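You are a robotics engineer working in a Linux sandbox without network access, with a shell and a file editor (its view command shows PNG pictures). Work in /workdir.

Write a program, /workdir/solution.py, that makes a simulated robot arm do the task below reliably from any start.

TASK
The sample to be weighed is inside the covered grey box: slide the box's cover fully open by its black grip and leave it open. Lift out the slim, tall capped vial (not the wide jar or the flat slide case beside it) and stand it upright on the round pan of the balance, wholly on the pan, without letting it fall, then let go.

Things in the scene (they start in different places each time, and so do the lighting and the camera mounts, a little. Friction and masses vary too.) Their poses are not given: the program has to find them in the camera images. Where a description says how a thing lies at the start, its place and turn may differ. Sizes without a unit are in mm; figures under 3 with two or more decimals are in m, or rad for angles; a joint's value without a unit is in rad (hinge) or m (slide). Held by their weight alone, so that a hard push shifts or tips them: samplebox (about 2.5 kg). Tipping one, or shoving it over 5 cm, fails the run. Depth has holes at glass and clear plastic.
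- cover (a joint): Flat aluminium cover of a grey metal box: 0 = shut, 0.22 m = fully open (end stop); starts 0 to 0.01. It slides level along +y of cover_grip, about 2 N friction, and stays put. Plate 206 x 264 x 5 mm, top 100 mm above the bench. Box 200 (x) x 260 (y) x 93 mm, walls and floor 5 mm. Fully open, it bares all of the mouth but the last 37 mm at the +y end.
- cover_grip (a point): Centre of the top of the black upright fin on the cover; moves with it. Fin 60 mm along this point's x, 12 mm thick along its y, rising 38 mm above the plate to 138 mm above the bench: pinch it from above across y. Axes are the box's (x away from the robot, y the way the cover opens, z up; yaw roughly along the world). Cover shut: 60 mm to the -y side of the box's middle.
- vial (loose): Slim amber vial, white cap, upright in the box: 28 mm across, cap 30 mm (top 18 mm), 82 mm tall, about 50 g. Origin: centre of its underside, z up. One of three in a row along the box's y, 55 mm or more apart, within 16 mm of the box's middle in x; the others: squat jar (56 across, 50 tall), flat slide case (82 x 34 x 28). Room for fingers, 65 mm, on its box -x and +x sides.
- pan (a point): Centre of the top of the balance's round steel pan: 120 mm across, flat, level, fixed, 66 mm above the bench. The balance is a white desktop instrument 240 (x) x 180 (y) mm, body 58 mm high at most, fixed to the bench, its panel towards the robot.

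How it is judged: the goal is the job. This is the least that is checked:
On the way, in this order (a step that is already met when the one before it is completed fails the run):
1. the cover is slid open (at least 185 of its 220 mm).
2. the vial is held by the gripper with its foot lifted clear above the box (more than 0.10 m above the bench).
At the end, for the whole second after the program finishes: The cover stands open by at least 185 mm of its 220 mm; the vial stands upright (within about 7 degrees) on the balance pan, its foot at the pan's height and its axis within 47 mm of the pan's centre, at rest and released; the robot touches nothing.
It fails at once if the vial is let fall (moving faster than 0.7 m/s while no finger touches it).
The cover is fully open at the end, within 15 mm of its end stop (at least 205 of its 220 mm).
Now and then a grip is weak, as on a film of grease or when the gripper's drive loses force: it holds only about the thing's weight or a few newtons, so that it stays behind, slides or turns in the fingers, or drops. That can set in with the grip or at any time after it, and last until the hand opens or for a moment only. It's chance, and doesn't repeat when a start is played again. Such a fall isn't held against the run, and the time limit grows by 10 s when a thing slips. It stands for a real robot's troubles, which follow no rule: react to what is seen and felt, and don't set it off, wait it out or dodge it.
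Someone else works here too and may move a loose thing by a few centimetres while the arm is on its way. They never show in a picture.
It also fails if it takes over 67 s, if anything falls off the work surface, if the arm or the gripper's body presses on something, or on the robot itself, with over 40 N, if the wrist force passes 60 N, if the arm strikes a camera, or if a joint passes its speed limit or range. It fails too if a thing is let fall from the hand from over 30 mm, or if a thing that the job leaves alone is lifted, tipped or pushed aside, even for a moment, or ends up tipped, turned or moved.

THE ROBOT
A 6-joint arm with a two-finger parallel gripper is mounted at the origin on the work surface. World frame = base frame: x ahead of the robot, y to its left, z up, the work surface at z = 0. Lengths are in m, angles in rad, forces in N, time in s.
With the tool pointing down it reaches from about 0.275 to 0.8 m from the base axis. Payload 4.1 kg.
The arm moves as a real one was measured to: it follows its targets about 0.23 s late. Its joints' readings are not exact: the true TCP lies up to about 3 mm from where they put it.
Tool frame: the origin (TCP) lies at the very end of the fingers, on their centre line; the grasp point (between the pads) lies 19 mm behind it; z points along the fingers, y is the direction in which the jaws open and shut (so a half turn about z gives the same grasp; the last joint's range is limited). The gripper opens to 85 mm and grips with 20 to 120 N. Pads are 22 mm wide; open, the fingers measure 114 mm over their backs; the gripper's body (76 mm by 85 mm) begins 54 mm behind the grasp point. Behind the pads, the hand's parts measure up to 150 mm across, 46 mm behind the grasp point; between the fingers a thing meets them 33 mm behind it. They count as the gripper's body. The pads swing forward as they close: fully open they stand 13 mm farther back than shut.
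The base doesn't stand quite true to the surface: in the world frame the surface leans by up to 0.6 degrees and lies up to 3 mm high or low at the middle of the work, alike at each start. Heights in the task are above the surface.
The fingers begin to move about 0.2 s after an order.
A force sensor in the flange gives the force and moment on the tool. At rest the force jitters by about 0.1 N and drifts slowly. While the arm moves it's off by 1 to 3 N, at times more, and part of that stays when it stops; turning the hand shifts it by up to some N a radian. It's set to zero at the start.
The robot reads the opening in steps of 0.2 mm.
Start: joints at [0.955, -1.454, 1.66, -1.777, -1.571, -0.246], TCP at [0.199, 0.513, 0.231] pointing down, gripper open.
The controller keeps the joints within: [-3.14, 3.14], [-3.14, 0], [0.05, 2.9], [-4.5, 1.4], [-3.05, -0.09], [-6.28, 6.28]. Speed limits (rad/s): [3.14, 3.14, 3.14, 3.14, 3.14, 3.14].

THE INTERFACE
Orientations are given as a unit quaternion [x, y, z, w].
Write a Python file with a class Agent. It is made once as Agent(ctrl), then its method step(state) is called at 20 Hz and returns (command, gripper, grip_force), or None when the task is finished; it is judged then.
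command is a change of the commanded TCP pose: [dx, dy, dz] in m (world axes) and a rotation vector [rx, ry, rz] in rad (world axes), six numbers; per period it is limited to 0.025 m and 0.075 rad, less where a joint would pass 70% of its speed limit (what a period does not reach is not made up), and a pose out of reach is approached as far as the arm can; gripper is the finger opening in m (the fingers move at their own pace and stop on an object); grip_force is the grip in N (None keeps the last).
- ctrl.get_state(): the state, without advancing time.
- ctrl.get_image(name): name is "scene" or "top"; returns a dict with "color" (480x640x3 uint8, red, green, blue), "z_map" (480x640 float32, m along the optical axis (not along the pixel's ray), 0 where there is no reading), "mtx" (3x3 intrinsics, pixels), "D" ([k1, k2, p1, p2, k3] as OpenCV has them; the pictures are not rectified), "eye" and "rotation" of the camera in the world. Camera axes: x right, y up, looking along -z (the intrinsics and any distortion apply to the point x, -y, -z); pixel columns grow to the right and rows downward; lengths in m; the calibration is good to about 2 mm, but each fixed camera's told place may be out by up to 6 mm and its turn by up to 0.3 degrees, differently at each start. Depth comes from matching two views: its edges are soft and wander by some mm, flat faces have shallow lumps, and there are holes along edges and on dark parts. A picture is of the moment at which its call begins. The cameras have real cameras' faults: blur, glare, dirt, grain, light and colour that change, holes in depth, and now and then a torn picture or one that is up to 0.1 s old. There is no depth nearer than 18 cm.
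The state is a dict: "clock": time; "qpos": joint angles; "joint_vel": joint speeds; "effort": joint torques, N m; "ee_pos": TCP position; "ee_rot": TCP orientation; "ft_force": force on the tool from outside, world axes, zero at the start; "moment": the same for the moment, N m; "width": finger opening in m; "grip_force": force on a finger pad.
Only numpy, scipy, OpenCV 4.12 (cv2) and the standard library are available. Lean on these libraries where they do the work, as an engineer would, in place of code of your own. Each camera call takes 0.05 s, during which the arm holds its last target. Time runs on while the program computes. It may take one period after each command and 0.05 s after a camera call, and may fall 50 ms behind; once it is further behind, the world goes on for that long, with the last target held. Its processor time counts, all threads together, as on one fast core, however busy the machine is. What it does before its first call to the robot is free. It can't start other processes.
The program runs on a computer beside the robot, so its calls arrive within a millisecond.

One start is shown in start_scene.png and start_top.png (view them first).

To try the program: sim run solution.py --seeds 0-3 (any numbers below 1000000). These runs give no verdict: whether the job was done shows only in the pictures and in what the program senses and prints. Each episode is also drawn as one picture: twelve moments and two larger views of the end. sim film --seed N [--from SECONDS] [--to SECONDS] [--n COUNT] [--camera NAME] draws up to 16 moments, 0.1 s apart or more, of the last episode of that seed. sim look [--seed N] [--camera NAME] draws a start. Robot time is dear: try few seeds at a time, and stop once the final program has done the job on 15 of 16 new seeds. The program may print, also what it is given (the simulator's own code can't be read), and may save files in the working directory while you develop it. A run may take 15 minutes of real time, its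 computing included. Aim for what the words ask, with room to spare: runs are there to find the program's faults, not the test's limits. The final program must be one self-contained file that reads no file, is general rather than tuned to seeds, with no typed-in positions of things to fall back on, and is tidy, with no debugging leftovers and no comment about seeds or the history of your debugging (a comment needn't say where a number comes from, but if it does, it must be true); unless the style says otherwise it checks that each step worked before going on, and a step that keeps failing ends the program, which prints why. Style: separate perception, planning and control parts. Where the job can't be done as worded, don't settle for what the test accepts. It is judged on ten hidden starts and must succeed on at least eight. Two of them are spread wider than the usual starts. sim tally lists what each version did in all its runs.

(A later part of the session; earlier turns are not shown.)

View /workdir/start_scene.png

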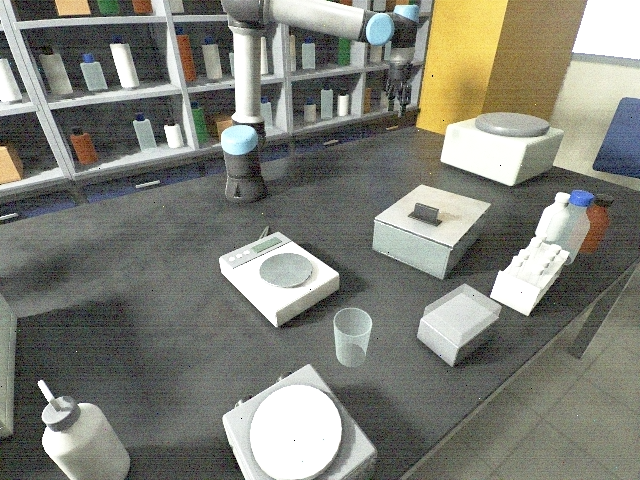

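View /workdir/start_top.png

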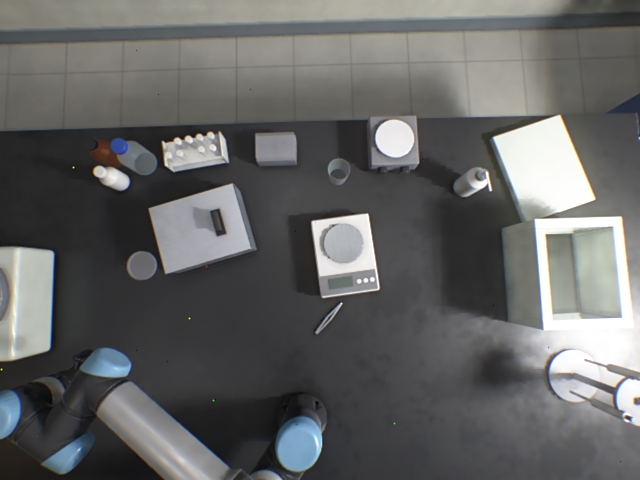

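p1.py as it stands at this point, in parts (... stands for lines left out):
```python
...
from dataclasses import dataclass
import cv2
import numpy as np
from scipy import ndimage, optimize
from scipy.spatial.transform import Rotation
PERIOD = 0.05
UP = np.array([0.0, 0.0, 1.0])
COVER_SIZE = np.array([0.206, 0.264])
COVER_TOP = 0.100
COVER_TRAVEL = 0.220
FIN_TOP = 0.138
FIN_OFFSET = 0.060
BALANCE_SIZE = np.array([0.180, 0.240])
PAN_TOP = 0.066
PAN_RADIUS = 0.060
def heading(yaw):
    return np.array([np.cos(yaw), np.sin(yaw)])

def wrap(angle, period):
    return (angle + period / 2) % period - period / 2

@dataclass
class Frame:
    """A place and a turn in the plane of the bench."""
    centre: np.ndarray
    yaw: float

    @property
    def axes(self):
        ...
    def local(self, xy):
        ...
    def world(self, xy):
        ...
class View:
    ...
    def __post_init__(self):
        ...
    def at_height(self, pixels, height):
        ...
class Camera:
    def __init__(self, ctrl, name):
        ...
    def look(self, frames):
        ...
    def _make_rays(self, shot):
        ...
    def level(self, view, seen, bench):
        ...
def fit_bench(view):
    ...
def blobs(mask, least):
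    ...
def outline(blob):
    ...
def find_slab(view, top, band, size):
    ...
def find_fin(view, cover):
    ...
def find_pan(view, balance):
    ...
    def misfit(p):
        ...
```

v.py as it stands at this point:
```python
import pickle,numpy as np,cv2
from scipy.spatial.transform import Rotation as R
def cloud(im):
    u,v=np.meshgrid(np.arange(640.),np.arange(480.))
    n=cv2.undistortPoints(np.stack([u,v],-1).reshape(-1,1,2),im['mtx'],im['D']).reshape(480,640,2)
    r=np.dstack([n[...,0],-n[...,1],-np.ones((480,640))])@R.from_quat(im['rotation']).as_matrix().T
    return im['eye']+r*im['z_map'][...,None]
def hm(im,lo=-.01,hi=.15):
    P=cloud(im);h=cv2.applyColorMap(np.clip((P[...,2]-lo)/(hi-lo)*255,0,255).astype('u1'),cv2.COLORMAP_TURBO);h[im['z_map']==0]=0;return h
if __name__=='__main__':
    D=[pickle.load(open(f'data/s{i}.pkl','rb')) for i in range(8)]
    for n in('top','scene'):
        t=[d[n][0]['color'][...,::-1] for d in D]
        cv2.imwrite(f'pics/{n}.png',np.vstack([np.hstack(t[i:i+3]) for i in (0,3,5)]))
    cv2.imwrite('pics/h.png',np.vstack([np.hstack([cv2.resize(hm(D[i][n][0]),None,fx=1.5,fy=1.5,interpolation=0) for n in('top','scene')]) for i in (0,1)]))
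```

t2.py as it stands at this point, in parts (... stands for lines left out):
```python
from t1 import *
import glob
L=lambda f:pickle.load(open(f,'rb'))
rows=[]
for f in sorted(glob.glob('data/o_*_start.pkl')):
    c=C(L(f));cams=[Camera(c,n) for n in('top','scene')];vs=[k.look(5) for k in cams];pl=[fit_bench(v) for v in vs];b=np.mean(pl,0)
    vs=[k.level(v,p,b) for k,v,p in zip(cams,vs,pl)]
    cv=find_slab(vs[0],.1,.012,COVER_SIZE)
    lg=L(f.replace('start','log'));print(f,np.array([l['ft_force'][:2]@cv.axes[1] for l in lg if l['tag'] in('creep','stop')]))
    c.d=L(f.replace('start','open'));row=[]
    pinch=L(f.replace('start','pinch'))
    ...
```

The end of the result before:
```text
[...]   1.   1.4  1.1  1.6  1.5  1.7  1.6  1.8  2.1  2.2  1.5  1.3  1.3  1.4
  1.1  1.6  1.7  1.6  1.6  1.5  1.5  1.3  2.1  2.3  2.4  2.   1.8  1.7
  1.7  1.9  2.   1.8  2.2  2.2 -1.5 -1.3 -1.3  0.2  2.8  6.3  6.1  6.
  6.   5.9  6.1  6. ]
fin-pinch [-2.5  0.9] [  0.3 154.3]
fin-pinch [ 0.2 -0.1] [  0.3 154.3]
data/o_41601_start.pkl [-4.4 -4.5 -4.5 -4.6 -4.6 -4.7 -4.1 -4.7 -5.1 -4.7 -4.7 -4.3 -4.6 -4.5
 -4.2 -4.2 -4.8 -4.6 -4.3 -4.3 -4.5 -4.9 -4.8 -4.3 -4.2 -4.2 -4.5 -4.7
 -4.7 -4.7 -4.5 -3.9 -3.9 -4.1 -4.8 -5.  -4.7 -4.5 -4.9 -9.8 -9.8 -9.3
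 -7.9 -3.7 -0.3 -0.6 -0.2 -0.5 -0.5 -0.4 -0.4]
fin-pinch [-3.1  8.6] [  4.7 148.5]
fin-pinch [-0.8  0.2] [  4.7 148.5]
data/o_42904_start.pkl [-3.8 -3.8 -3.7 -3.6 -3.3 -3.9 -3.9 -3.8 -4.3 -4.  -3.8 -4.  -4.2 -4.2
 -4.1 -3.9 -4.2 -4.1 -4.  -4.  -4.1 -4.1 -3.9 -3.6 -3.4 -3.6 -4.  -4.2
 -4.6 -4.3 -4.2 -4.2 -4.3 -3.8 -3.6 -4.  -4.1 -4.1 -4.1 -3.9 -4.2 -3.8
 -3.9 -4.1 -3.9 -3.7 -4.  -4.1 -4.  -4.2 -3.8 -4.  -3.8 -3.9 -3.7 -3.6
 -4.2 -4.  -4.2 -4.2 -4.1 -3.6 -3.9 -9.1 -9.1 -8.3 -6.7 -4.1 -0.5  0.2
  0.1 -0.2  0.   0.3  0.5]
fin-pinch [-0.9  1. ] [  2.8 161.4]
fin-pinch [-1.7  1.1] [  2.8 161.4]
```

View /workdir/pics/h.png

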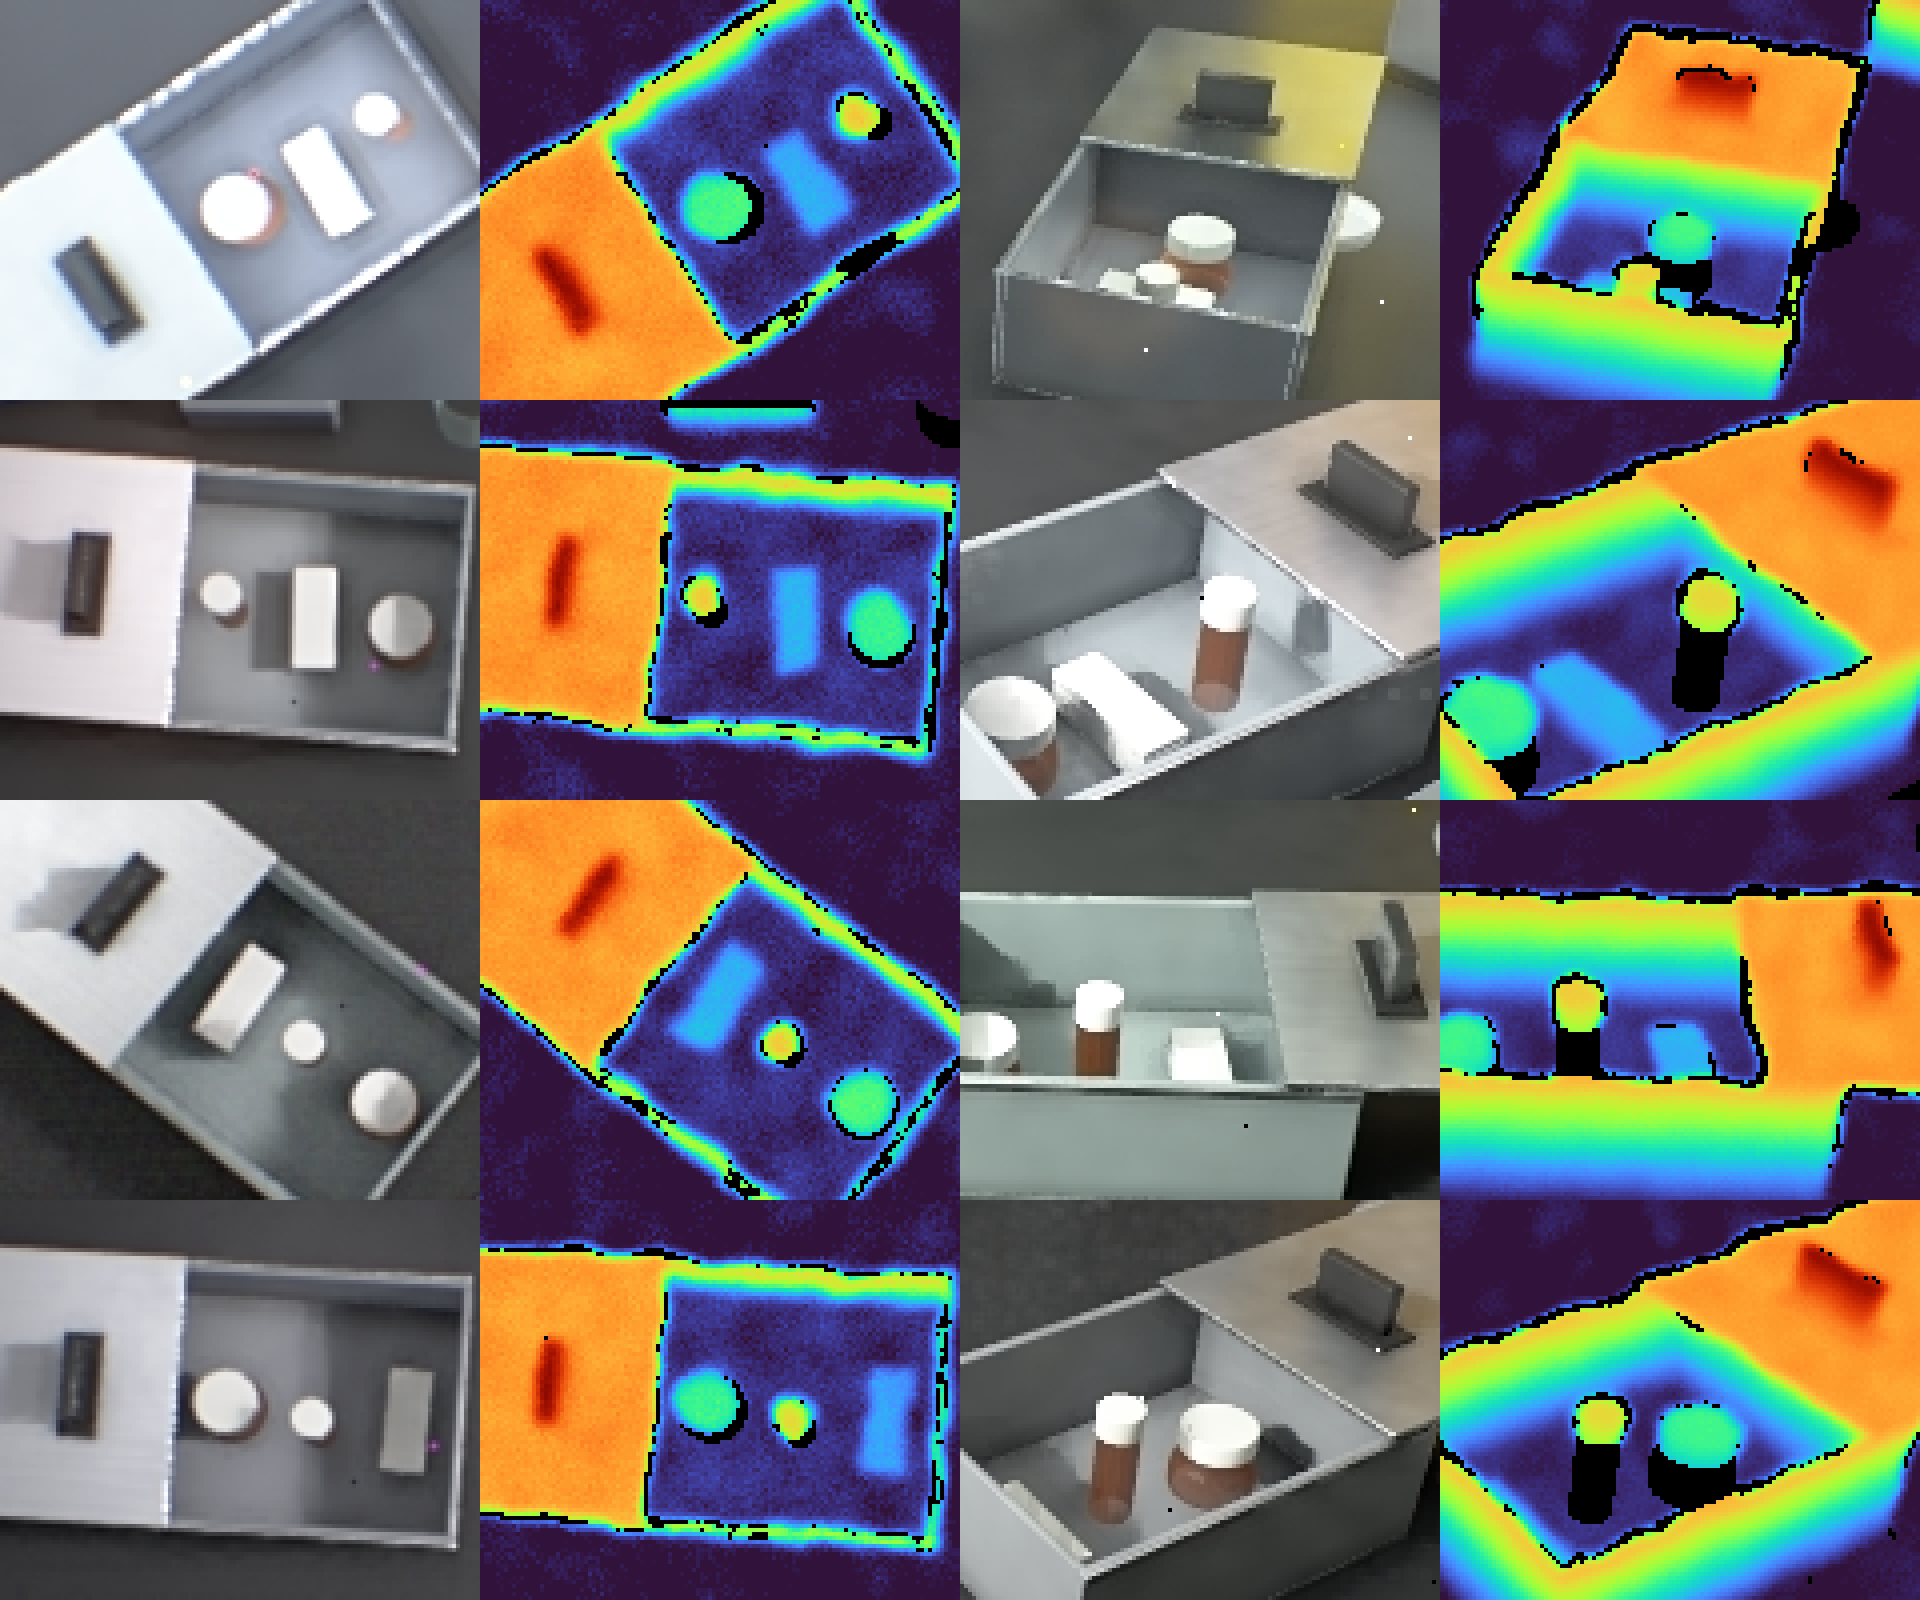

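```bash
cd /workdir; cat > solution.py <<'E'
"""Slide the sample box open, lift out the vial and stand it on the balance pan.

Perception turns pictures into places, planning turns places into hand poses, control
moves the arm, and the task at the end joins them in a look-act-check loop.

Lengths are in metres and heights count from the bench. A hand pose is
[x, y, height, yaw, pitch]: the jaws close across the yaw heading, and a positive pitch
leans the wrist towards that heading.
"""
import itertools
from dataclasses import dataclass

import cv2
import numpy as np
from scipy import optimize, spatial
from scipy.spatial.transform import Rotation

# ------------------------------------------------------------------ dimensions

BOX_SIZE = np.array([0.200, 0.260])
BOX_RIM = 0.093
BOX_WALL = 0.005
COVER_SIZE = np.array([0.206, 0.264])
COVER_TOP = 0.100
COVER_TRAVEL = 0.220
FIN_SIZE = np.array([0.060, 0.012])
FIN_FOOT_SIZE = np.array([0.080, 0.024])
FIN_TOP = 0.138
FIN_OFFSET = 0.060
BALANCE_SIZE = np.array([0.180, 0.240])
BALANCE_TOP = 0.056
PAN_TOP = 0.066
PAN_RADIUS = 0.060
VIAL_LENGTH = 0.082
VIAL_RADIUS = 0.014
CAP_LENGTH = 0.018
CAP_RADIUS = 0.015
GLASS_LENGTH = VIAL_LENGTH - CAP_LENGTH

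PERIOD = 0.05
UP = np.array([0.0, 0.0, 1.0])


class StepFailed(Exception):
    """A step did not work; the message says why."""


# -------------------------------------------------------------------- geometry

def heading(yaw):
    return np.array([np.cos(yaw), np.sin(yaw)])


def wrap(angle, period):
    return (angle + period / 2) % period - period / 2


def orientation(pose):
    return Rotation.from_euler("xyz", [np.pi, pose[4], pose[3]])


def with_height(pose, height):
    return np.r_[pose[:2], height, pose[3:]]


def prism(outline, *heights):
    """The points of a flat outline, repeated at each height."""
    return np.vstack([np.c_[outline, np.full(len(outline), h)] for h in heights])


@dataclass
class Frame:
    """A place and a turn in the plane of the bench."""
    centre: np.ndarray
    yaw: float

    @property
    def axes(self):
        return np.array([heading(self.yaw), heading(self.yaw + np.pi / 2)])

    def local(self, xy):
        return (xy - self.centre) @ self.axes.T

    def world(self, xy):
        return self.centre + np.asarray(xy) @ self.axes

    def slid(self, distance):
        return Frame(self.world([0, distance]), self.yaw)

    def corners(self, size):
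        return self.world(np.array([[-1, -1], [1, -1], [1, 1], [-1, 1]]) * size / 2)

    def contains(self, xy, size):
        return (np.abs(self.local(xy)) < np.asarray(size) / 2).all(axis=-1)


@dataclass
class Vial:
    foot: np.ndarray  # centre of the underside
    axis: np.ndarray  # unit vector from foot to cap

    @property
    def upright(self):
        return self.axis[2] > 0.9

    def point(self, along):
        return self.foot + along * self.axis


# ------------------------------------------------------------------ perception

class Camera:
    """A fixed depth camera; `basis` turns normalised image points into world rays."""

    def __init__(self, ctrl, name):
        self.ctrl, self.name = ctrl, name
        shot = ctrl.get_image(name)
        self.intrinsics = shot["mtx"], shot["D"]
        self.eye = np.array(shot["eye"], float)
        self.basis = Rotation.from_quat(shot["rotation"]).as_matrix() * [1, -1, -1]
        rows, cols = shot["z_map"].shape
        pixels = np.dstack(np.meshgrid(np.arange(cols), np.arange(rows))).astype(np.float32)
        normalised = cv2.undistortPoints(pixels.reshape(-1, 1, 2), *self.intrinsics)
        rays = cv2.convertPointsToHomogeneous(normalised).reshape(rows, cols, 3)
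        self.rays = cv2.transform(rays, self.basis)

    def look(self, frames):
        """Fuse several pictures of a still scene into one view."""
        shots = [self.ctrl.get_image(self.name) for _ in range(frames)]
        depths = np.sort([shot["z_map"] for shot in shots], axis=0)
        missing = (depths <= 0).sum(axis=0)
        median = np.minimum((frames + missing) // 2, frames - 1)
        depth = np.take_along_axis(depths, median[None], axis=0)[0]
        depth[2 * missing > frames] = np.nan
        colour = np.mean([shot["color"] for shot in shots], axis=0, dtype=np.float32)
        return View(self, depth, colour)

    def level(self, seen, bench):
        """Correct the mount so that the plane `seen` becomes `bench`, and count heights from it."""
        turn = Rotation.align_vectors([np.r_[-bench[:2], 1]], [np.r_[-seen[:2], 1]])[0]
        change = (np.eye(3) - np.outer(UP, np.r_[bench[:2], 0])) @ turn.as_matrix()
        self.basis = change @ self.basis
        self.rays = cv2.transform(self.rays, change)
        self.eye = self.eye - UP * (seen @ np.r_[self.eye[:2], 1])

    def project(self, points):
        local = np.linalg.solve(self.basis, (np.atleast_2d(points) - self.eye).T).T.copy()
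        return cv2.projectPoints(local[:, None], np.zeros(3), np.zeros(3), *self.intrinsics)[0][:, 0]

    def at_height(self, pixels, height):
        """Where the rays of these pixels cross a level plane."""
        rays = self.rays[pixels]
        return self.eye[:2] + rays[..., :2] * ((height - self.eye[2]) / rays[..., 2:])


class View:
    """Colour and a world point for each pixel; points are NaN where depth has a hole."""

    def __init__(self, camera, depth, colour):
        self.camera, self.depth, self.colour = camera, depth, colour
        self.update()

    def update(self):
        """Place the points by the camera's present calibration."""
        self.points = self.camera.eye.astype(np.float32) + self.camera.rays * self.depth[..., None]
        self.xy, self.height = self.points[..., :2], self.points[..., 2]


def morph(mask, operation, size):
    return cv2.morphologyEx(mask.astype(np.uint8), operation, np.ones((size, size))) > 0


def blobs(mask, least):
    count, labels, stats, _ = cv2.connectedComponentsWithStats(mask.astype(np.uint8), connectivity=4)
    return [labels == i for i in range(1, count) if stats[i, cv2.CC_STAT_AREA] >= least]


def bounding_rectangle(xy):
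    """The frame, with y along the long side, and the (short, long) sides."""
    centre, sides, degrees = cv2.minAreaRect(xy.astype(np.float32))
    yaw = np.radians(degrees) + (np.pi / 2 if sides[0] > sides[1] else 0)
    return Frame(np.array(centre), yaw), np.sort(sides)


def fit_bench(view):
    """The bench as the plane z = a x + b y + c."""
    points = view.points[::4, ::4].reshape(-1, 3).astype(float)
    ahead = (points[:, 0] > 0) & (np.hypot(points[:, 0], points[:, 1]) < 0.9)
    points = points[ahead & (np.abs(points[:, 2]) < 0.03)]
    if len(points) < 300:
        raise StepFailed(f"the {view.camera.name} camera does not see the bench")
    design = np.c_[points[:, :2], np.ones(len(points))]
    keep = np.abs(points[:, 2] - np.median(points[:, 2])) < 0.012
    for tolerance in (0.008, 0.005, 0.004, 0.004):
        plane = np.linalg.lstsq(design[keep], points[keep, 2], rcond=None)[0]
        keep = np.abs(design @ plane - points[:, 2]) < tolerance
    return plane


def match_silhouette(view, anchor, solids, contrast):
    """Refine a depth estimate in the colour picture, whose edges are truer.

    `solids` are convex point sets that move with the point `anchor`; `contrast` is +1 for
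    a white thing and -1 for a black one. Returns the anchor's x, y.
    """
    zoom, half, reach = 4, 120, 12
    camera = view.camera
    pixel = camera.project(anchor)[0]
    stencil = np.zeros((2 * half + 1,) * 2, np.float32)
    for solid in solids:
        corners = np.round((camera.project(solid) - pixel) * zoom + half).astype(np.int32)
        cv2.fillConvexPoly(stencil, cv2.convexHull(corners), contrast)
    edges = stencil - cv2.GaussianBlur(stencil, None, 1.2 * zoom)
    window = np.c_[zoom * np.eye(2), half + reach - zoom * pixel]
    patch = cv2.warpAffine(view.colour, window, (2 * (half + reach) + 1,) * 2).min(axis=2)
    shift = np.array(cv2.minMaxLoc(cv2.matchTemplate(patch, edges, cv2.TM_CCORR))[3]) - reach
    if np.abs(shift).max() == reach:
        return anchor[:2]
    pixels_per_metre = (camera.project(anchor + 0.001 * np.eye(3)[:2]) - pixel).T / 0.001
    return anchor[:2] + np.linalg.solve(pixels_per_metre, shift / zoom)


def find_slab(view, top, band, size):
    """The frame of the level rectangle of this height and (short, long) size, or None."""
    mask = morph(morph(np.abs(view.height - top) < band, cv2.MORPH_CLOSE, 3), cv2.MORPH_OPEN, 7)
    best, best_misfit = None, 0.04
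    for blob in blobs(mask, 800):
        contours, _ = cv2.findContours(blob.astype(np.uint8), cv2.RETR_EXTERNAL, cv2.CHAIN_APPROX_NONE)
        cols, rows = max(contours, key=len)[:, 0].T
        edge = view.camera.at_height((rows, cols), top)
        rough, sides = bounding_rectangle(edge)
        if np.abs(sides - size).max() > 0.08:
            continue
        fit = optimize.least_squares(
            lambda p: (np.abs(Frame(p[:2], p[2]).local(edge)) - p[3:] / 2).max(axis=1),
            np.r_[rough.centre, rough.yaw, size], loss="cauchy", f_scale=0.003)
        misfit = np.abs(fit.x[3:] - size).max() + 2 * np.median(np.abs(fit.fun))
        if misfit < best_misfit:
            best, best_misfit = Frame(fit.x[:2], wrap(fit.x[2], np.pi)), misfit
    return best


def find_pan(view):
    """The centre of the raised disc on the balance, or None."""
    balance = find_slab(view, BALANCE_TOP, 0.02, BALANCE_SIZE)
    if balance is None:
        return None
    deck = balance.contains(view.xy, BALANCE_SIZE - 0.016) & (np.abs(view.height - PAN_TOP) < 0.025)
    xy, height = view.camera.at_height(deck, PAN_TOP), view.height[deck]

    def misfit(p):
        on_pan = np.clip((PAN_RADIUS - np.linalg.norm(xy - p[:2], axis=1)) / 0.008 + 0.5, 0, 1)
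        return p[2] + p[3] * on_pan - height

    rough = np.median(xy[height > np.percentile(height, 75)], axis=0)
    rise = PAN_TOP - BALANCE_TOP
    fit = optimize.least_squares(misfit, np.r_[rough, BALANCE_TOP, rise], loss="soft_l1", f_scale=0.003)
    return fit.x[:2] if fit.x[3] > rise / 2 else None


def find_fin(view, box):
    """The centre of the cover's fin, wherever it is along its track, or None."""
    track = box.slid(COVER_TRAVEL / 2 - FIN_OFFSET).contains(view.xy, [0.10, COVER_TRAVEL + 0.08])
    found = blobs(track & (np.abs(view.height - FIN_TOP) < 0.02), 10)
    if not found:
        return None
    rough = Frame(view.xy[max(found, key=np.sum)].mean(axis=0), box.yaw)
    solids = [prism(rough.corners(FIN_SIZE), COVER_TOP, FIN_TOP),
              prism(rough.corners(FIN_FOOT_SIZE), COVER_TOP, COVER_TOP + 0.003)]
    return match_silhouette(view, np.r_[rough.centre, FIN_TOP], solids, -1)


def measure_opening(view, fin):
    """How far the cover is open, from the fin to the end wall that it has bared."""
    across, along = fin.local(view.xy[np.abs(view.height - BOX_RIM + 0.012) < 0.02]).T
    shut = BOX_SIZE[1] / 2 - BOX_WALL / 2 - FIN_OFFSET
    beside_contents = (np.abs(across) > 0.03) & (np.abs(across) < 0.075)
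    openings = -along[beside_contents] - shut
    openings = openings[(openings > 0) & (openings < COVER_TRAVEL + 0.02)]
    if len(openings) < 15:
        return 0.0
    return np.median(openings[openings > np.percentile(openings, 95) - 0.015])


def find_cap(view, region, support):
    """A vial standing at height `support` with its cap among the `region` pixels, or None."""
    top = support + VIAL_LENGTH
    mask = morph(region & (np.abs(view.height - top + 0.006) < 0.014), cv2.MORPH_OPEN, 3)
    xy = view.xy[mask]
    if len(xy) < 20:
        return None
    tree = spatial.cKDTree(xy)
    inside = tree.query_ball_point(xy, CAP_RADIUS + 0.002, return_length=True)
    around = tree.query_ball_point(xy, 2 * CAP_RADIUS, return_length=True) - inside
    best = np.argmax(inside - around)
    if inside[best] - around[best] < 20:
        return None
    rough = xy[tree.query_ball_point(xy[best], CAP_RADIUS + 0.005)].mean(axis=0)
    circle = rough + CAP_RADIUS * heading(np.linspace(0, 2 * np.pi, 24)).T
    centre = match_silhouette(view, np.r_[rough, top], [prism(circle, top - CAP_LENGTH, top)], 1)
    return Vial(np.r_[centre, support], UP)


def find_standing_vial(view, before, box):
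    """An upright vial in the open box, or one that has appeared elsewhere since `before`."""
    mouth = np.array([BOX_SIZE[0], COVER_TRAVEL]) - [0.03, 0.016]
    in_box = box.slid((COVER_TRAVEL - BOX_SIZE[1]) / 2 + 0.003).contains(view.xy, mouth)
    on_box = box.slid(COVER_TRAVEL / 2).contains(view.xy, COVER_SIZE + [0.02, COVER_TRAVEL + 0.02])
    near_arm = morph((view.height > 0.2) | (before.height > 0.2), cv2.MORPH_DILATE, 9)
    appeared = (view.height - before.height > 0.04) & ~on_box & ~near_arm
    return (find_cap(view, appeared, PAN_TOP) or find_cap(view, in_box, BOX_WALL)
            or find_cap(view, appeared, 0.0))


def find_lying_vial(view, before):
    """A vial on its side: a new amber hole in the depth, with the cap at one end."""
    holes = np.isnan(view.height)
    known = morph(np.isnan(before.height), cv2.MORPH_OPEN, 5)
    best, best_misfit = None, 0.022
    for blob in blobs(morph(holes, cv2.MORPH_OPEN, 5) & ~known, 70):
        ring = morph(blob, cv2.MORPH_DILATE, 13) & ~morph(blob, cv2.MORPH_DILATE, 5) & ~holes
        if not ring.any():
            continue
        red, _, blue = view.colour[blob].mean(axis=0) / view.colour[ring].mean(axis=0)
        level = np.percentile(view.height[ring], 35) + VIAL_RADIUS
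        xy = view.camera.at_height(blob, level)
        misfit = np.abs(bounding_rectangle(xy)[1] - [2 * VIAL_RADIUS, GLASS_LENGTH]).max()
        if red < 1.1 * blue or misfit > best_misfit or not 0 < level < FIN_TOP:
            continue
        middle = np.r_[xy.mean(axis=0), level]
        axis = np.r_[np.linalg.eigh(np.cov(xy.T))[1][:, 1], 0]
        caps = [np.linalg.norm(view.points - middle - end * axis - 0.01 * UP, axis=-1) < CAP_RADIUS
                for end in (VIAL_LENGTH / 2, -VIAL_LENGTH / 2)]
        if view.colour[caps[1]].sum() > view.colour[caps[0]].sum():
            axis = -axis
        best, best_misfit = Vial(middle - axis * GLASS_LENGTH / 2, axis), misfit
    return best


class Perception:
    """What the two cameras know of the bench, the box, the pan and the vial."""

    def __init__(self, ctrl):
        self.cameras = [Camera(ctrl, "top"), Camera(ctrl, "scene")]
        self.survey()
        planes = [fit_bench(view) for view in self.views]
        self.bench = np.mean(planes, axis=0)
        for view, plane in zip(self.views, planes):
            view.camera.level(plane, self.bench)
            view.update()
        self.first_views = top, side = self.views
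        self.box = find_slab(top, COVER_TOP, 0.012, COVER_SIZE) or find_slab(side, COVER_TOP, 0.012, COVER_SIZE)
        pans = [pan for pan in map(find_pan, self.views) if pan is not None]
        if self.box is None:
            raise StepFailed("the covered box is not in sight")
        if not pans:
            raise StepFailed("the balance pan is not in sight")
        self.pan = np.mean(pans, axis=0)

    def survey(self):
        self.views = [camera.look(5) for camera in self.cameras]

    def fin(self):
        seen = [xy for xy in (find_fin(view, self.box) for view in self.views) if xy is not None]
        if not seen:
            raise StepFailed("the cover's grip is not in sight")
        agree = np.linalg.norm(seen[0] - seen[-1]) < 0.025
        return Frame(np.mean(seen, axis=0) if agree else seen[0], self.box.yaw)

    def register(self, pinch):
        """Shift each camera so that it sees the fin where the fingers left it.

        The pinch fixes the place along the track; across it the cameras are averaged.
        """
        fin = self.fin()
        error = fin.local(pinch)[1]
        if abs(error) < 0.012:
            fin = fin.slid(error)
        for view in self.views:
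            seen = find_fin(view, self.box)
            if seen is not None and np.linalg.norm(fin.centre - seen) < 0.02:
                view.camera.eye[:2] += fin.centre - seen
                view.update()

    def cover(self):
        """The fin's frame and the cover's opening; keeps the box's place up to date."""
        fin = self.fin()
        opening = min(measure_opening(self.views[0], fin), COVER_TRAVEL)
        self.box = fin.slid(FIN_OFFSET - opening)
        return fin, opening

    def vial(self):
        top, before = self.views[0], self.first_views[0]
        vial = find_standing_vial(top, before, self.box) or find_lying_vial(top, before)
        if vial is None:
            raise StepFailed("the vial is not in sight")
        return vial

    def has_moved(self, vial):
        """Whether the cap has left its place since the survey, as the scene camera sees under the hand."""
        then, now = self.views[1], self.cameras[1].look(3)
        cap = vial.point(VIAL_LENGTH - CAP_LENGTH / 2)
        pixels = morph(np.linalg.norm(then.points - cap, axis=-1) < 0.022, cv2.MORPH_OPEN, 3)
        hidden = now.depth < then.depth - 0.05
        pixels &= ~morph(hidden & (now.height > cap[2] + 0.03), cv2.MORPH_DILATE, 5)
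        if pixels.sum() < 12:
            return False
        return np.mean(np.abs(now.depth - then.depth)[pixels] < 0.008) < 0.65

    def obstacles(self, vial):
        """Points on the tops of all things but the vial; the box's thin rim comes from its model."""
        top = self.views[0]
        roughness = cv2.morphologyEx(np.nan_to_num(top.height), cv2.MORPH_GRADIENT, np.ones((3, 3)))
        points = top.points[(roughness < 0.015) & (top.height > 0.015)][::2]
        along = np.clip((points - vial.foot) @ vial.axis, 0, VIAL_LENGTH - 0.01)
        points = points[np.linalg.norm(points - vial.point(along[:, None]), axis=1) > 0.025]
        corners = self.box.corners(BOX_SIZE - 2 * BOX_WALL)
        rim = np.linspace(corners, np.roll(corners, 1, axis=0), 50).reshape(-1, 2)
        cover_edge = np.linspace(*self.box.slid(COVER_TRAVEL).corners(COVER_SIZE)[:2], 50)
        return np.vstack([points, prism(rim, BOX_RIM), prism(cover_edge, COVER_TOP)])


# -------------------------------------------------------------------- planning

WRIST_LENGTH = 0.273         # from the TCP back to the wrist's centre
WRIST_REACH = (0.29, 0.80)   # of that centre from the base axis
AMPLE_CLEARANCE = 0.008
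CARRY_HEIGHT = 0.135         # of the vial's lowest point


@dataclass
class Grasp:
    pose: np.ndarray
    opening: float


def pad_setback(opening):
    """How far behind the TCP the fingertips stand."""
    return 0.013 * (opening / 0.085) ** 2


def hand_blocks(opening):
    """The hand as blocks, each (lowest, highest) in |x|, |y| and distance behind the TCP."""
    gap, tip = opening / 2, pad_setback(opening)
    return np.array([[[0, gap, tip], [0.012, gap + 0.015, tip + 0.04]],         # pads
                     [[0, 0, tip + 0.04], [0.018, gap + 0.024, 0.065]],         # links
                     [[0, 0, 0.060], [0.020, max(gap + 0.033, 0.065), 0.12]],   # knuckles
                     [[0, 0, 0.073], [0.040, 0.043, 0.2]],                      # body
                     [[0, 0, 0.200], [0.065, 0.065, 0.33]]])                    # wrist


def columns(obstacles, centre, floor):
    """The obstacles near `centre`, filled in down to `floor` so that the hand can't pass under them."""
    near = obstacles[np.linalg.norm(obstacles[:, :2] - centre, axis=1) < 0.25]
    filled = np.vstack([near - UP * drop for drop in np.arange(0, 0.2, 0.012)])
    filled = filled[filled[:, 2] > floor]
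    return filled[np.unique(np.round(filled / 0.007), axis=0, return_index=True)[1]]


def clearance(pose, opening, points):
    """The hand's least distance to the points, up to AMPLE_CLEARANCE; negative if it meets them."""
    wrist = pose[:3] - WRIST_LENGTH * orientation(pose).apply(UP)
    if not WRIST_REACH[0] < np.hypot(*wrist[:2]) < WRIST_REACH[1]:
        return -np.inf
    x, y, z = orientation(pose).as_matrix().T @ (points - pose[:3]).T
    local = np.array([np.abs(x), np.abs(y), -z])[:, np.abs(y) < 0.085]
    return min(np.maximum(low - local, local - high).max(axis=0).min(initial=AMPLE_CLEARANCE)
               for low, high in hand_blocks(opening)[..., None])


def choose(options, points, purpose):
    """Of (cost, pose, opening) options, the best by clearance less cost."""
    best, best_score = None, -np.inf
    for cost, pose, opening in sorted(options, key=lambda option: option[0]):
        if AMPLE_CLEARANCE - cost <= best_score:
            break
        room = clearance(pose, opening, points)
        if room > 0 and room - cost > best_score:
            best, best_score = Grasp(pose, opening), room - cost
    if best is None:
        raise StepFailed(f"the hand has no room or reach to {purpose}")
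    return best


def nearest_twin(pose, yaw):
    """Of a pose and its half turn about the fingers, the one nearer this yaw."""
    half_turns = round((yaw - pose[3]) / np.pi)
    return np.r_[pose[:3], pose[3] + half_turns * np.pi, -pose[4] if half_turns % 2 else pose[4]]


def plan_pinch(fin):
    return Grasp(np.r_[fin.centre, FIN_TOP - 0.021, fin.yaw, 0], 0.05)


def standing_grasps(vial, box):
    """From above over the cap, by preference deep, wide and across the row in the box."""
    for degrees, opening, depth in itertools.product(range(-90, 90, 15), (0.064, 0.054, 0.046), (0.034, 0.024)):
        cost = 1e-4 * abs(degrees) + 0.2 * (0.064 - opening) + 0.3 * (0.034 - depth)
        yield cost, np.r_[vial.point(VIAL_LENGTH - depth), box.yaw + np.radians(90 + degrees), 0], opening


def lying_grasps(vial):
    """Leaning towards the cap, so that a quarter turn about the jaws stands the vial up."""
    yaw = np.arctan2(vial.axis[1], vial.axis[0])
    for degrees, opening, along in itertools.product((45, 35, 25, 15), (0.056, 0.044), (0.04, 0.03, 0.05)):
        pitch = np.radians(degrees)
        height = vial.foot[2] - VIAL_RADIUS + 0.011 * np.sin(pitch) + 0.002
        cost = 1e-4 * (45 - degrees) + 0.2 * (0.056 - opening) + 0.1 * abs(along - 0.04)
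        yield cost, np.r_[vial.point(along)[:2], height, yaw, pitch], opening


def plan_pick(vial, box, obstacles, yaw):
    options = standing_grasps(vial, box) if vial.upright else lying_grasps(vial)
    grasp = choose(options, columns(obstacles, vial.foot[:2], vial.foot[2] + 0.005), "take the vial")
    return Grasp(nearest_twin(grasp.pose, yaw), grasp.opening)


def plan_place(vial, held_at, pan, obstacles):
    """Where the hand that took the vial at pose `held_at` stands it on the middle of the pan."""
    foot, axis = orientation(held_at).inv().apply([vial.foot - held_at[:3], vial.axis])
    pitch = np.arctan2(-axis[0], -axis[2])
    options = []
    for turn in np.radians(np.arange(-180, 180, 15)):
        pose = np.r_[pan, PAN_TOP, held_at[3] + turn, pitch]
        pose[:3] -= orientation(pose).apply(foot)
        options.append((0.001 * abs(turn), pose, 0.06))
    return choose(options, columns(obstacles, pan, PAN_TOP + 0.015), "stand the vial on the pan")


# --------------------------------------------------------------------- control

class Arm:
    """Motions, written as generators that yield once per control period."""
    ACCELERATION = 1.5
    TURN_RATE = 1.3
    GRIP_FORCE = 20.0
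    COLLISION_FORCE = 15.0

    def __init__(self, state, bench):
        self.state, self.bench = state, bench
        self.target = self.pose
        self.sent = self.target.copy()
        self.opening = state["width"]
        self.carrying = False

    @property
    def position(self):
        xyz = self.state["ee_pos"]
        return xyz - UP * (self.bench @ np.r_[xyz[:2], 1])

    @property
    def pose(self):
        _, pitch, yaw = Rotation.from_quat(self.state["ee_rot"]).as_euler("xyz")
        return np.r_[self.position, yaw, pitch]

    @property
    def force(self):
        return np.array(self.state["ft_force"])

    def command(self):
        """The change of target since the last period, as the controller wants it."""
        shift = self.target[:3] - self.sent[:3]
        shift[2] += self.bench[:2] @ shift[:2]
        turn = (orientation(self.target) * orientation(self.sent).inv()).as_rotvec()
        self.sent = self.target.copy()
        return np.r_[shift, turn], self.opening, self.GRIP_FORCE

    def tick(self):
        yield
        if self.carrying and self.state["width"] < 1.5 * VIAL_RADIUS:
            self.carrying = False
            raise StepFailed("the vial slipped out of the fingers")

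    def wait(self, seconds):
        for _ in range(round(seconds / PERIOD)):
            yield from self.tick()

    def profile(self, distance, angle, speed):
        """The share of a minimum-jerk move that falls in each period."""
        seconds = max(1.875 * distance / speed, 1.875 * angle / self.TURN_RATE,
                      np.sqrt(5.8 * distance / self.ACCELERATION))
        t = np.linspace(0, 1, int(seconds / PERIOD) + 2)
        return np.diff(t ** 3 * (10 - 15 * t + 6 * t ** 2))

    def move(self, goal, speed=0.48, limit=COLLISION_FORCE):
        """A straight move that stops if the force grows by more than `limit`."""
        change, rest = goal - self.target, self.force
        for share in self.profile(np.linalg.norm(change[:3]), np.linalg.norm(change[3:]), speed):
            self.target += share * change
            yield from self.tick()
            if np.linalg.norm(self.force - rest) > limit and np.linalg.norm(self.force) > np.linalg.norm(rest):
                self.target[:3] = self.position
                raise StepFailed("the hand met something on its way")

    def rise(self, height, speed=0.25):
        if height > self.target[2]:
            yield from self.move(with_height(self.target, height), speed)

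    def settle(self):
        """Wait until the arm has caught up with its target."""
        for _ in range(round(1.0 / PERIOD)):
            if np.linalg.norm(self.position - self.target[:3]) < 0.002 and np.abs(self.state["joint_vel"]).max() < 0.03:
                return
            yield from self.tick()
        error = self.pose - self.target
        error[3] = wrap(error[3], 2 * np.pi)
        self.target += error
        self.sent += error
        if np.linalg.norm(error[:3]) > 0.02:
            raise StepFailed("the arm did not reach its target")
        yield from self.move(self.target - error)

    def comply(self, rest, axes):
        """Give way along these axes to any force beyond `rest`."""
        load = axes @ (self.force - rest)
        self.target[:3] += np.clip(4e-5 * (load - np.clip(load, -1, 1)), -4e-4, 4e-4) @ axes

    def slide(self, direction, distance, rest, free_axes):
        for share in self.profile(distance, 0, 0.14):
            self.target[:3] += share * distance * direction
            self.comply(rest, free_axes)
            yield from self.tick()
            if np.linalg.norm(self.force - rest) > self.COLLISION_FORCE:
                self.target[:3] = self.position
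                raise StepFailed("the slide is blocked")

    def feel(self, direction, distance, speed, rest=None, free_axes=None):
        """Creep until the resistance steps up, and halt there. Returns whether it did."""
        resistance = [-self.force @ direction] * 3
        for _ in range(round(distance / speed / PERIOD)):
            self.target[:3] += speed * PERIOD * direction
            if free_axes is not None:
                self.comply(rest, free_axes)
            yield from self.tick()
            resistance.append(-self.force @ direction)
            excess = np.array(resistance[-2:]) - np.median(resistance[-20:-2])
            if excess.min() > 2.0 or excess[-1] > 6.0:
                self.target[:3] += ((self.position - self.target[:3]) @ direction) * direction
                return True
        return False

    def grip(self, thickness, free_axes=None):
        """Close the fingers and check that they stop on a thing of this thickness."""
        rest, widths = self.force, []
        self.opening = 0.0
        while len(widths) < 12 or (np.ptp(widths[-4:]) > 0.0003 and len(widths) < 40):
            if free_axes is not None:
                self.comply(rest, free_axes)
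            yield from self.tick()
            widths.append(self.state["width"])
        if abs(widths[-1] - thickness) > 0.004:
            raise StepFailed(f"the fingers closed to {widths[-1] * 1e3:.0f} mm, not {thickness * 1e3:.0f} mm")

    def release(self, opening):
        self.carrying = False
        self.opening = opening
        for _ in range(round(1.5 / PERIOD)):
            if self.state["width"] > opening - 0.002:
                return
            yield from self.tick()
        raise StepFailed("the fingers did not open")


# ------------------------------------------------------------------------ task

class Agent:
    """Looks from the start pose, where the arm hides nothing, and does what is still to do."""
    MAX_FAILURES = 5
    MAX_SLIDES = 3
    MAX_TRANSFERS = 5
    OPEN_ENOUGH = COVER_TRAVEL - 0.010
    HOVER_HEIGHT = 0.14
    TRAVEL_HEIGHT = 0.19

    def __init__(self, ctrl):
        self.ctrl = ctrl
        self.arm = self.sight = self.lookout = None
        self.script = self.run()

    def step(self, state):
        if self.arm is not None:
            self.arm.state = state
        try:
            next(self.script)
        except StopIteration:
            return None
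        except StepFailed as reason:
            print(f"Giving up: {reason}.")
            return None
        return self.arm.command()

    def run(self):
        self.sight = self.first_look()
        self.arm = Arm(self.ctrl.get_state(), self.sight.bench)
        self.lookout = self.arm.pose
        failures = slides = transfers = 0
        while True:
            try:
                fin, opening = self.sight.cover()
                if opening < self.OPEN_ENOUGH:
                    slides += 1
                    if slides > self.MAX_SLIDES:
                        raise StepFailed(f"the cover stays only {opening * 1e3:.0f} mm open")
                    yield from self.open_cover(fin, opening)
                    continue
                vial = self.sight.vial()
                off_centre = np.linalg.norm(vial.foot - np.r_[self.sight.pan, PAN_TOP])
                if vial.upright and off_centre < PAN_RADIUS / 2:
                    print(f"Done: the cover is {opening * 1e3:.0f} mm open and the vial stands "
                          f"{off_centre * 1e3:.0f} mm from the pan's centre.")
                    return
                transfers += 1
                if transfers > self.MAX_TRANSFERS:
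                    raise StepFailed("the vial still does not stand on the pan")
                yield from self.transfer(vial)
            except StepFailed as reason:
                failures += 1
                if failures >= self.MAX_FAILURES:
                    raise
                print(f"Trying again: {reason}.")
                yield from self.withdraw()

    def first_look(self):
        for _ in range(self.MAX_FAILURES - 1):
            try:
                return Perception(self.ctrl)
            except StepFailed as reason:
                print(f"Looking again: {reason}.")
        return Perception(self.ctrl)

    def withdraw(self):
        """Let go, return to the lookout and take fresh views."""
        arm = self.arm
        if arm.carrying:
            yield from arm.feel(-UP, arm.target[2] - 0.01, 0.03)
        yield from arm.release(max(arm.opening, 0.044))
        yield from arm.rise(self.TRAVEL_HEIGHT)
        yield from arm.move(self.lookout)
        yield from arm.settle()
        self.sight.survey()

    def approach(self, grasp, height):
        """Travel high, then come to rest at this height over the grasp."""
        self.arm.opening = grasp.opening
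        yield from self.arm.move(with_height(grasp.pose, max(height, self.TRAVEL_HEIGHT)))
        yield from self.arm.move(with_height(grasp.pose, height), 0.2)
        yield from self.arm.settle()

    def open_cover(self, fin, opening):
        arm, pinch = self.arm, plan_pinch(fin)
        across, along = prism(fin.axes, 0)
        free_axes = np.array([across, UP])
        yield from self.approach(pinch, FIN_TOP + 0.015)
        yield from arm.move(pinch.pose, 0.08, limit=8)
        yield from arm.settle()
        rest = arm.force
        yield from arm.grip(FIN_SIZE[1], np.eye(3))
        yield from arm.slide(along, max(COVER_TRAVEL - opening - 0.028, 0), rest, free_axes)
        yield from arm.feel(along, 0.042, 0.013, rest, free_axes)
        yield from arm.settle()
        left_at = arm.position[:2]
        yield from self.withdraw()
        self.sight.register(left_at)

    def transfer(self, vial):
        obstacles = self.sight.obstacles(vial)
        grasp = plan_pick(vial, self.sight.box, obstacles, self.lookout[3])
        place = plan_place(vial, grasp.pose, self.sight.pan, obstacles)
        yield from self.pick(vial, grasp)
        yield from self.place(place)

    def pick(self, vial, grasp):
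        arm = self.arm
        yield from self.approach(grasp, max(self.HOVER_HEIGHT, vial.point(VIAL_LENGTH)[2] + 0.05))
        if self.sight.has_moved(vial):
            raise StepFailed("the vial has moved")
        if vial.upright:
            yield from arm.move(grasp.pose, 0.12, limit=6)
        else:
            yield from arm.move(with_height(grasp.pose, grasp.pose[2] + 0.012), 0.12, limit=6)
            if not (yield from arm.feel(-UP, 0.03, 0.01)):
                raise StepFailed("the fingertips did not find what the vial lies on")
            yield from arm.rise(arm.target[2] + pad_setback(grasp.opening) + 0.001)
        yield from arm.settle()
        yield from arm.grip(VIAL_RADIUS + CAP_RADIUS)
        arm.carrying = True

    def place(self, place):
        """Carry the vial over and lower it by feel, as it may have slid in the fingers."""
        arm = self.arm
        above = with_height(place.pose, place.pose[2] + CARRY_HEIGHT - PAN_TOP)
        yield from arm.rise(above[2])
        yield from arm.move(above, 0.4)
        yield from arm.move(with_height(place.pose, place.pose[2] + 0.03), 0.15, limit=6)
        if not (yield from arm.feel(-UP, 0.044, 0.018)):
            print("The pan was not felt: the vial may have slid up in the fingers.")
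        yield from arm.settle()
        yield from arm.release(place.opening)
        yield from self.withdraw()
E
cat > t3.py <<'E'
from solution import *
import solution,pickle,glob,time
np.set_printoptions(precision=1,suppress=True)
L=lambda f:pickle.load(open(f,'rb'))
class C:
    def __init__(s,d): s.d=d;s.i=0
    def get_image(s,n): s.i+=1; return s.d[n][s.i%len(s.d[n])]
tiles=[]
ms=solution.match_silhouette
def ms2(view,anchor,solids,c):
    xy=ms(view,anchor,solids,c)
    if REC:
        px=view.camera.project(anchor)[0];M=np.c_[6*np.eye(2),120-6*px]
        t=cv2.warpAffine(view.colour,M,(240,240))[...,::-1].astype('u1').copy()
        for s in solids: cv2.polylines(t,[cv2.convexHull(((view.camera.project(s+np.r_[xy-anchor[:2],0])-px)*6+120).round().astype('i4'))],True,(0,0,255))
        tiles.append(t)
    return xy
solution.match_silhouette=ms2;REC=0
for i in range(8):
    p=Perception(C(L(f'data/s{i}.pkl')));print(i,[p.box.local(find_fin(v,p.box))*1e3 for v in p.views],p.cover()[1])
for f in sorted(glob.glob('data/o_*_start.pkl')):
    c=C(L(f));p=Perception(c);p.cover();c.d=L(f.replace('start','open'));p.survey();pinch=L(f.replace('start','pinch'))[:2]
    REC=1;print(f,[p.box.axes@(find_fin(v,p.box)-pinch)*1e3 for v in p.views]);REC=0
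    t=time.process_time()
    p.register(pinch);fin,o=p.cover();print(' open',measure_opening(p.views[0],fin))
    v=p.vial();ob=p.obstacles(v);g=plan_pick(v,p.box,ob,1.2);pl=plan_place(v,g.pose,p.pan,ob);print(' ',g.pose*1e3,g.opening,np.degrees(g.pose[3]-p.box.yaw),pl.pose*1e3,p.has_moved(v),time.process_time()-t)
    REC=1;print('  vial',[p.box.local(find_standing_vial(v,b,p.box).foot[:2])*1e3 for v,b in zip(p.views,p.first_views)]);REC=0
cv2.imwrite('pics/h.png',np.vstack([np.hstack(tiles[i:i+4]) for i in range(0,16,4)]))
E
python3 t3.py
```

View /workdir/pics/h.png

```text
0 [array([  0.1, -59.5]), array([ -1.9, -67.4])] 0.22
1 [array([ -0.5, -58.2]), array([ -6.2, -71. ])] 0.000779842837044159
2 [array([ -0.5, -58.3]), array([ -1.6, -63.2])] 0.22
3 [array([  0.6, -59.1]), array([ -0.8, -59.3])] 0.22
4 [array([  2. , -58.9]), array([  3.5, -60.6])] 0.001899202282668322
5 [array([ -0.9, -57.9]), array([  0.8, -58.1])] 0.001622699502213172
6 [array([ -1. , -59.8]), array([ -0.8, -62.1])] 0.006227708454871271
7 [array([  0.8, -56.5]), array([  9.8, -56.1])] 0.004120248628534481
data/o_40454_start.pkl [array([-2.7,  9.5]), array([-6.8, -1.9])]
 open 0.21906646987350284
  [ 500.4  186.    53.  2155.9    0. ] 0.064 90.0 [ 576.4 -390.8  114.  2155.9    0. ] False 0.18907844800000007
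  vial [array([ -3.2, -79.1]), array([ -0.6, -76.6])]
data/o_40562_start.pkl [array([0.2, 1.8]), array([ 0.4, -1.3])]
 open 0.0
Traceback (most recent call last):
  File "/workdir/t3.py", line 26, in <module>
    v=p.vial();ob=p.obstacles(v);g=plan_pick(v,p.box,ob,1.2);pl=plan_place(v,g.pose,p.pan,ob);print(' ',g.pose*1e3,g.opening,np.degrees(g.pose[3]-p.box.yaw),pl.pose*1e3,p.has_moved(v),time.process_time()-t)
  File "/workdir/solution.py", line 396, in vial
    raise StepFailed("the vial is not in sight")
solution.StepFailed: the vial is not in sight
```

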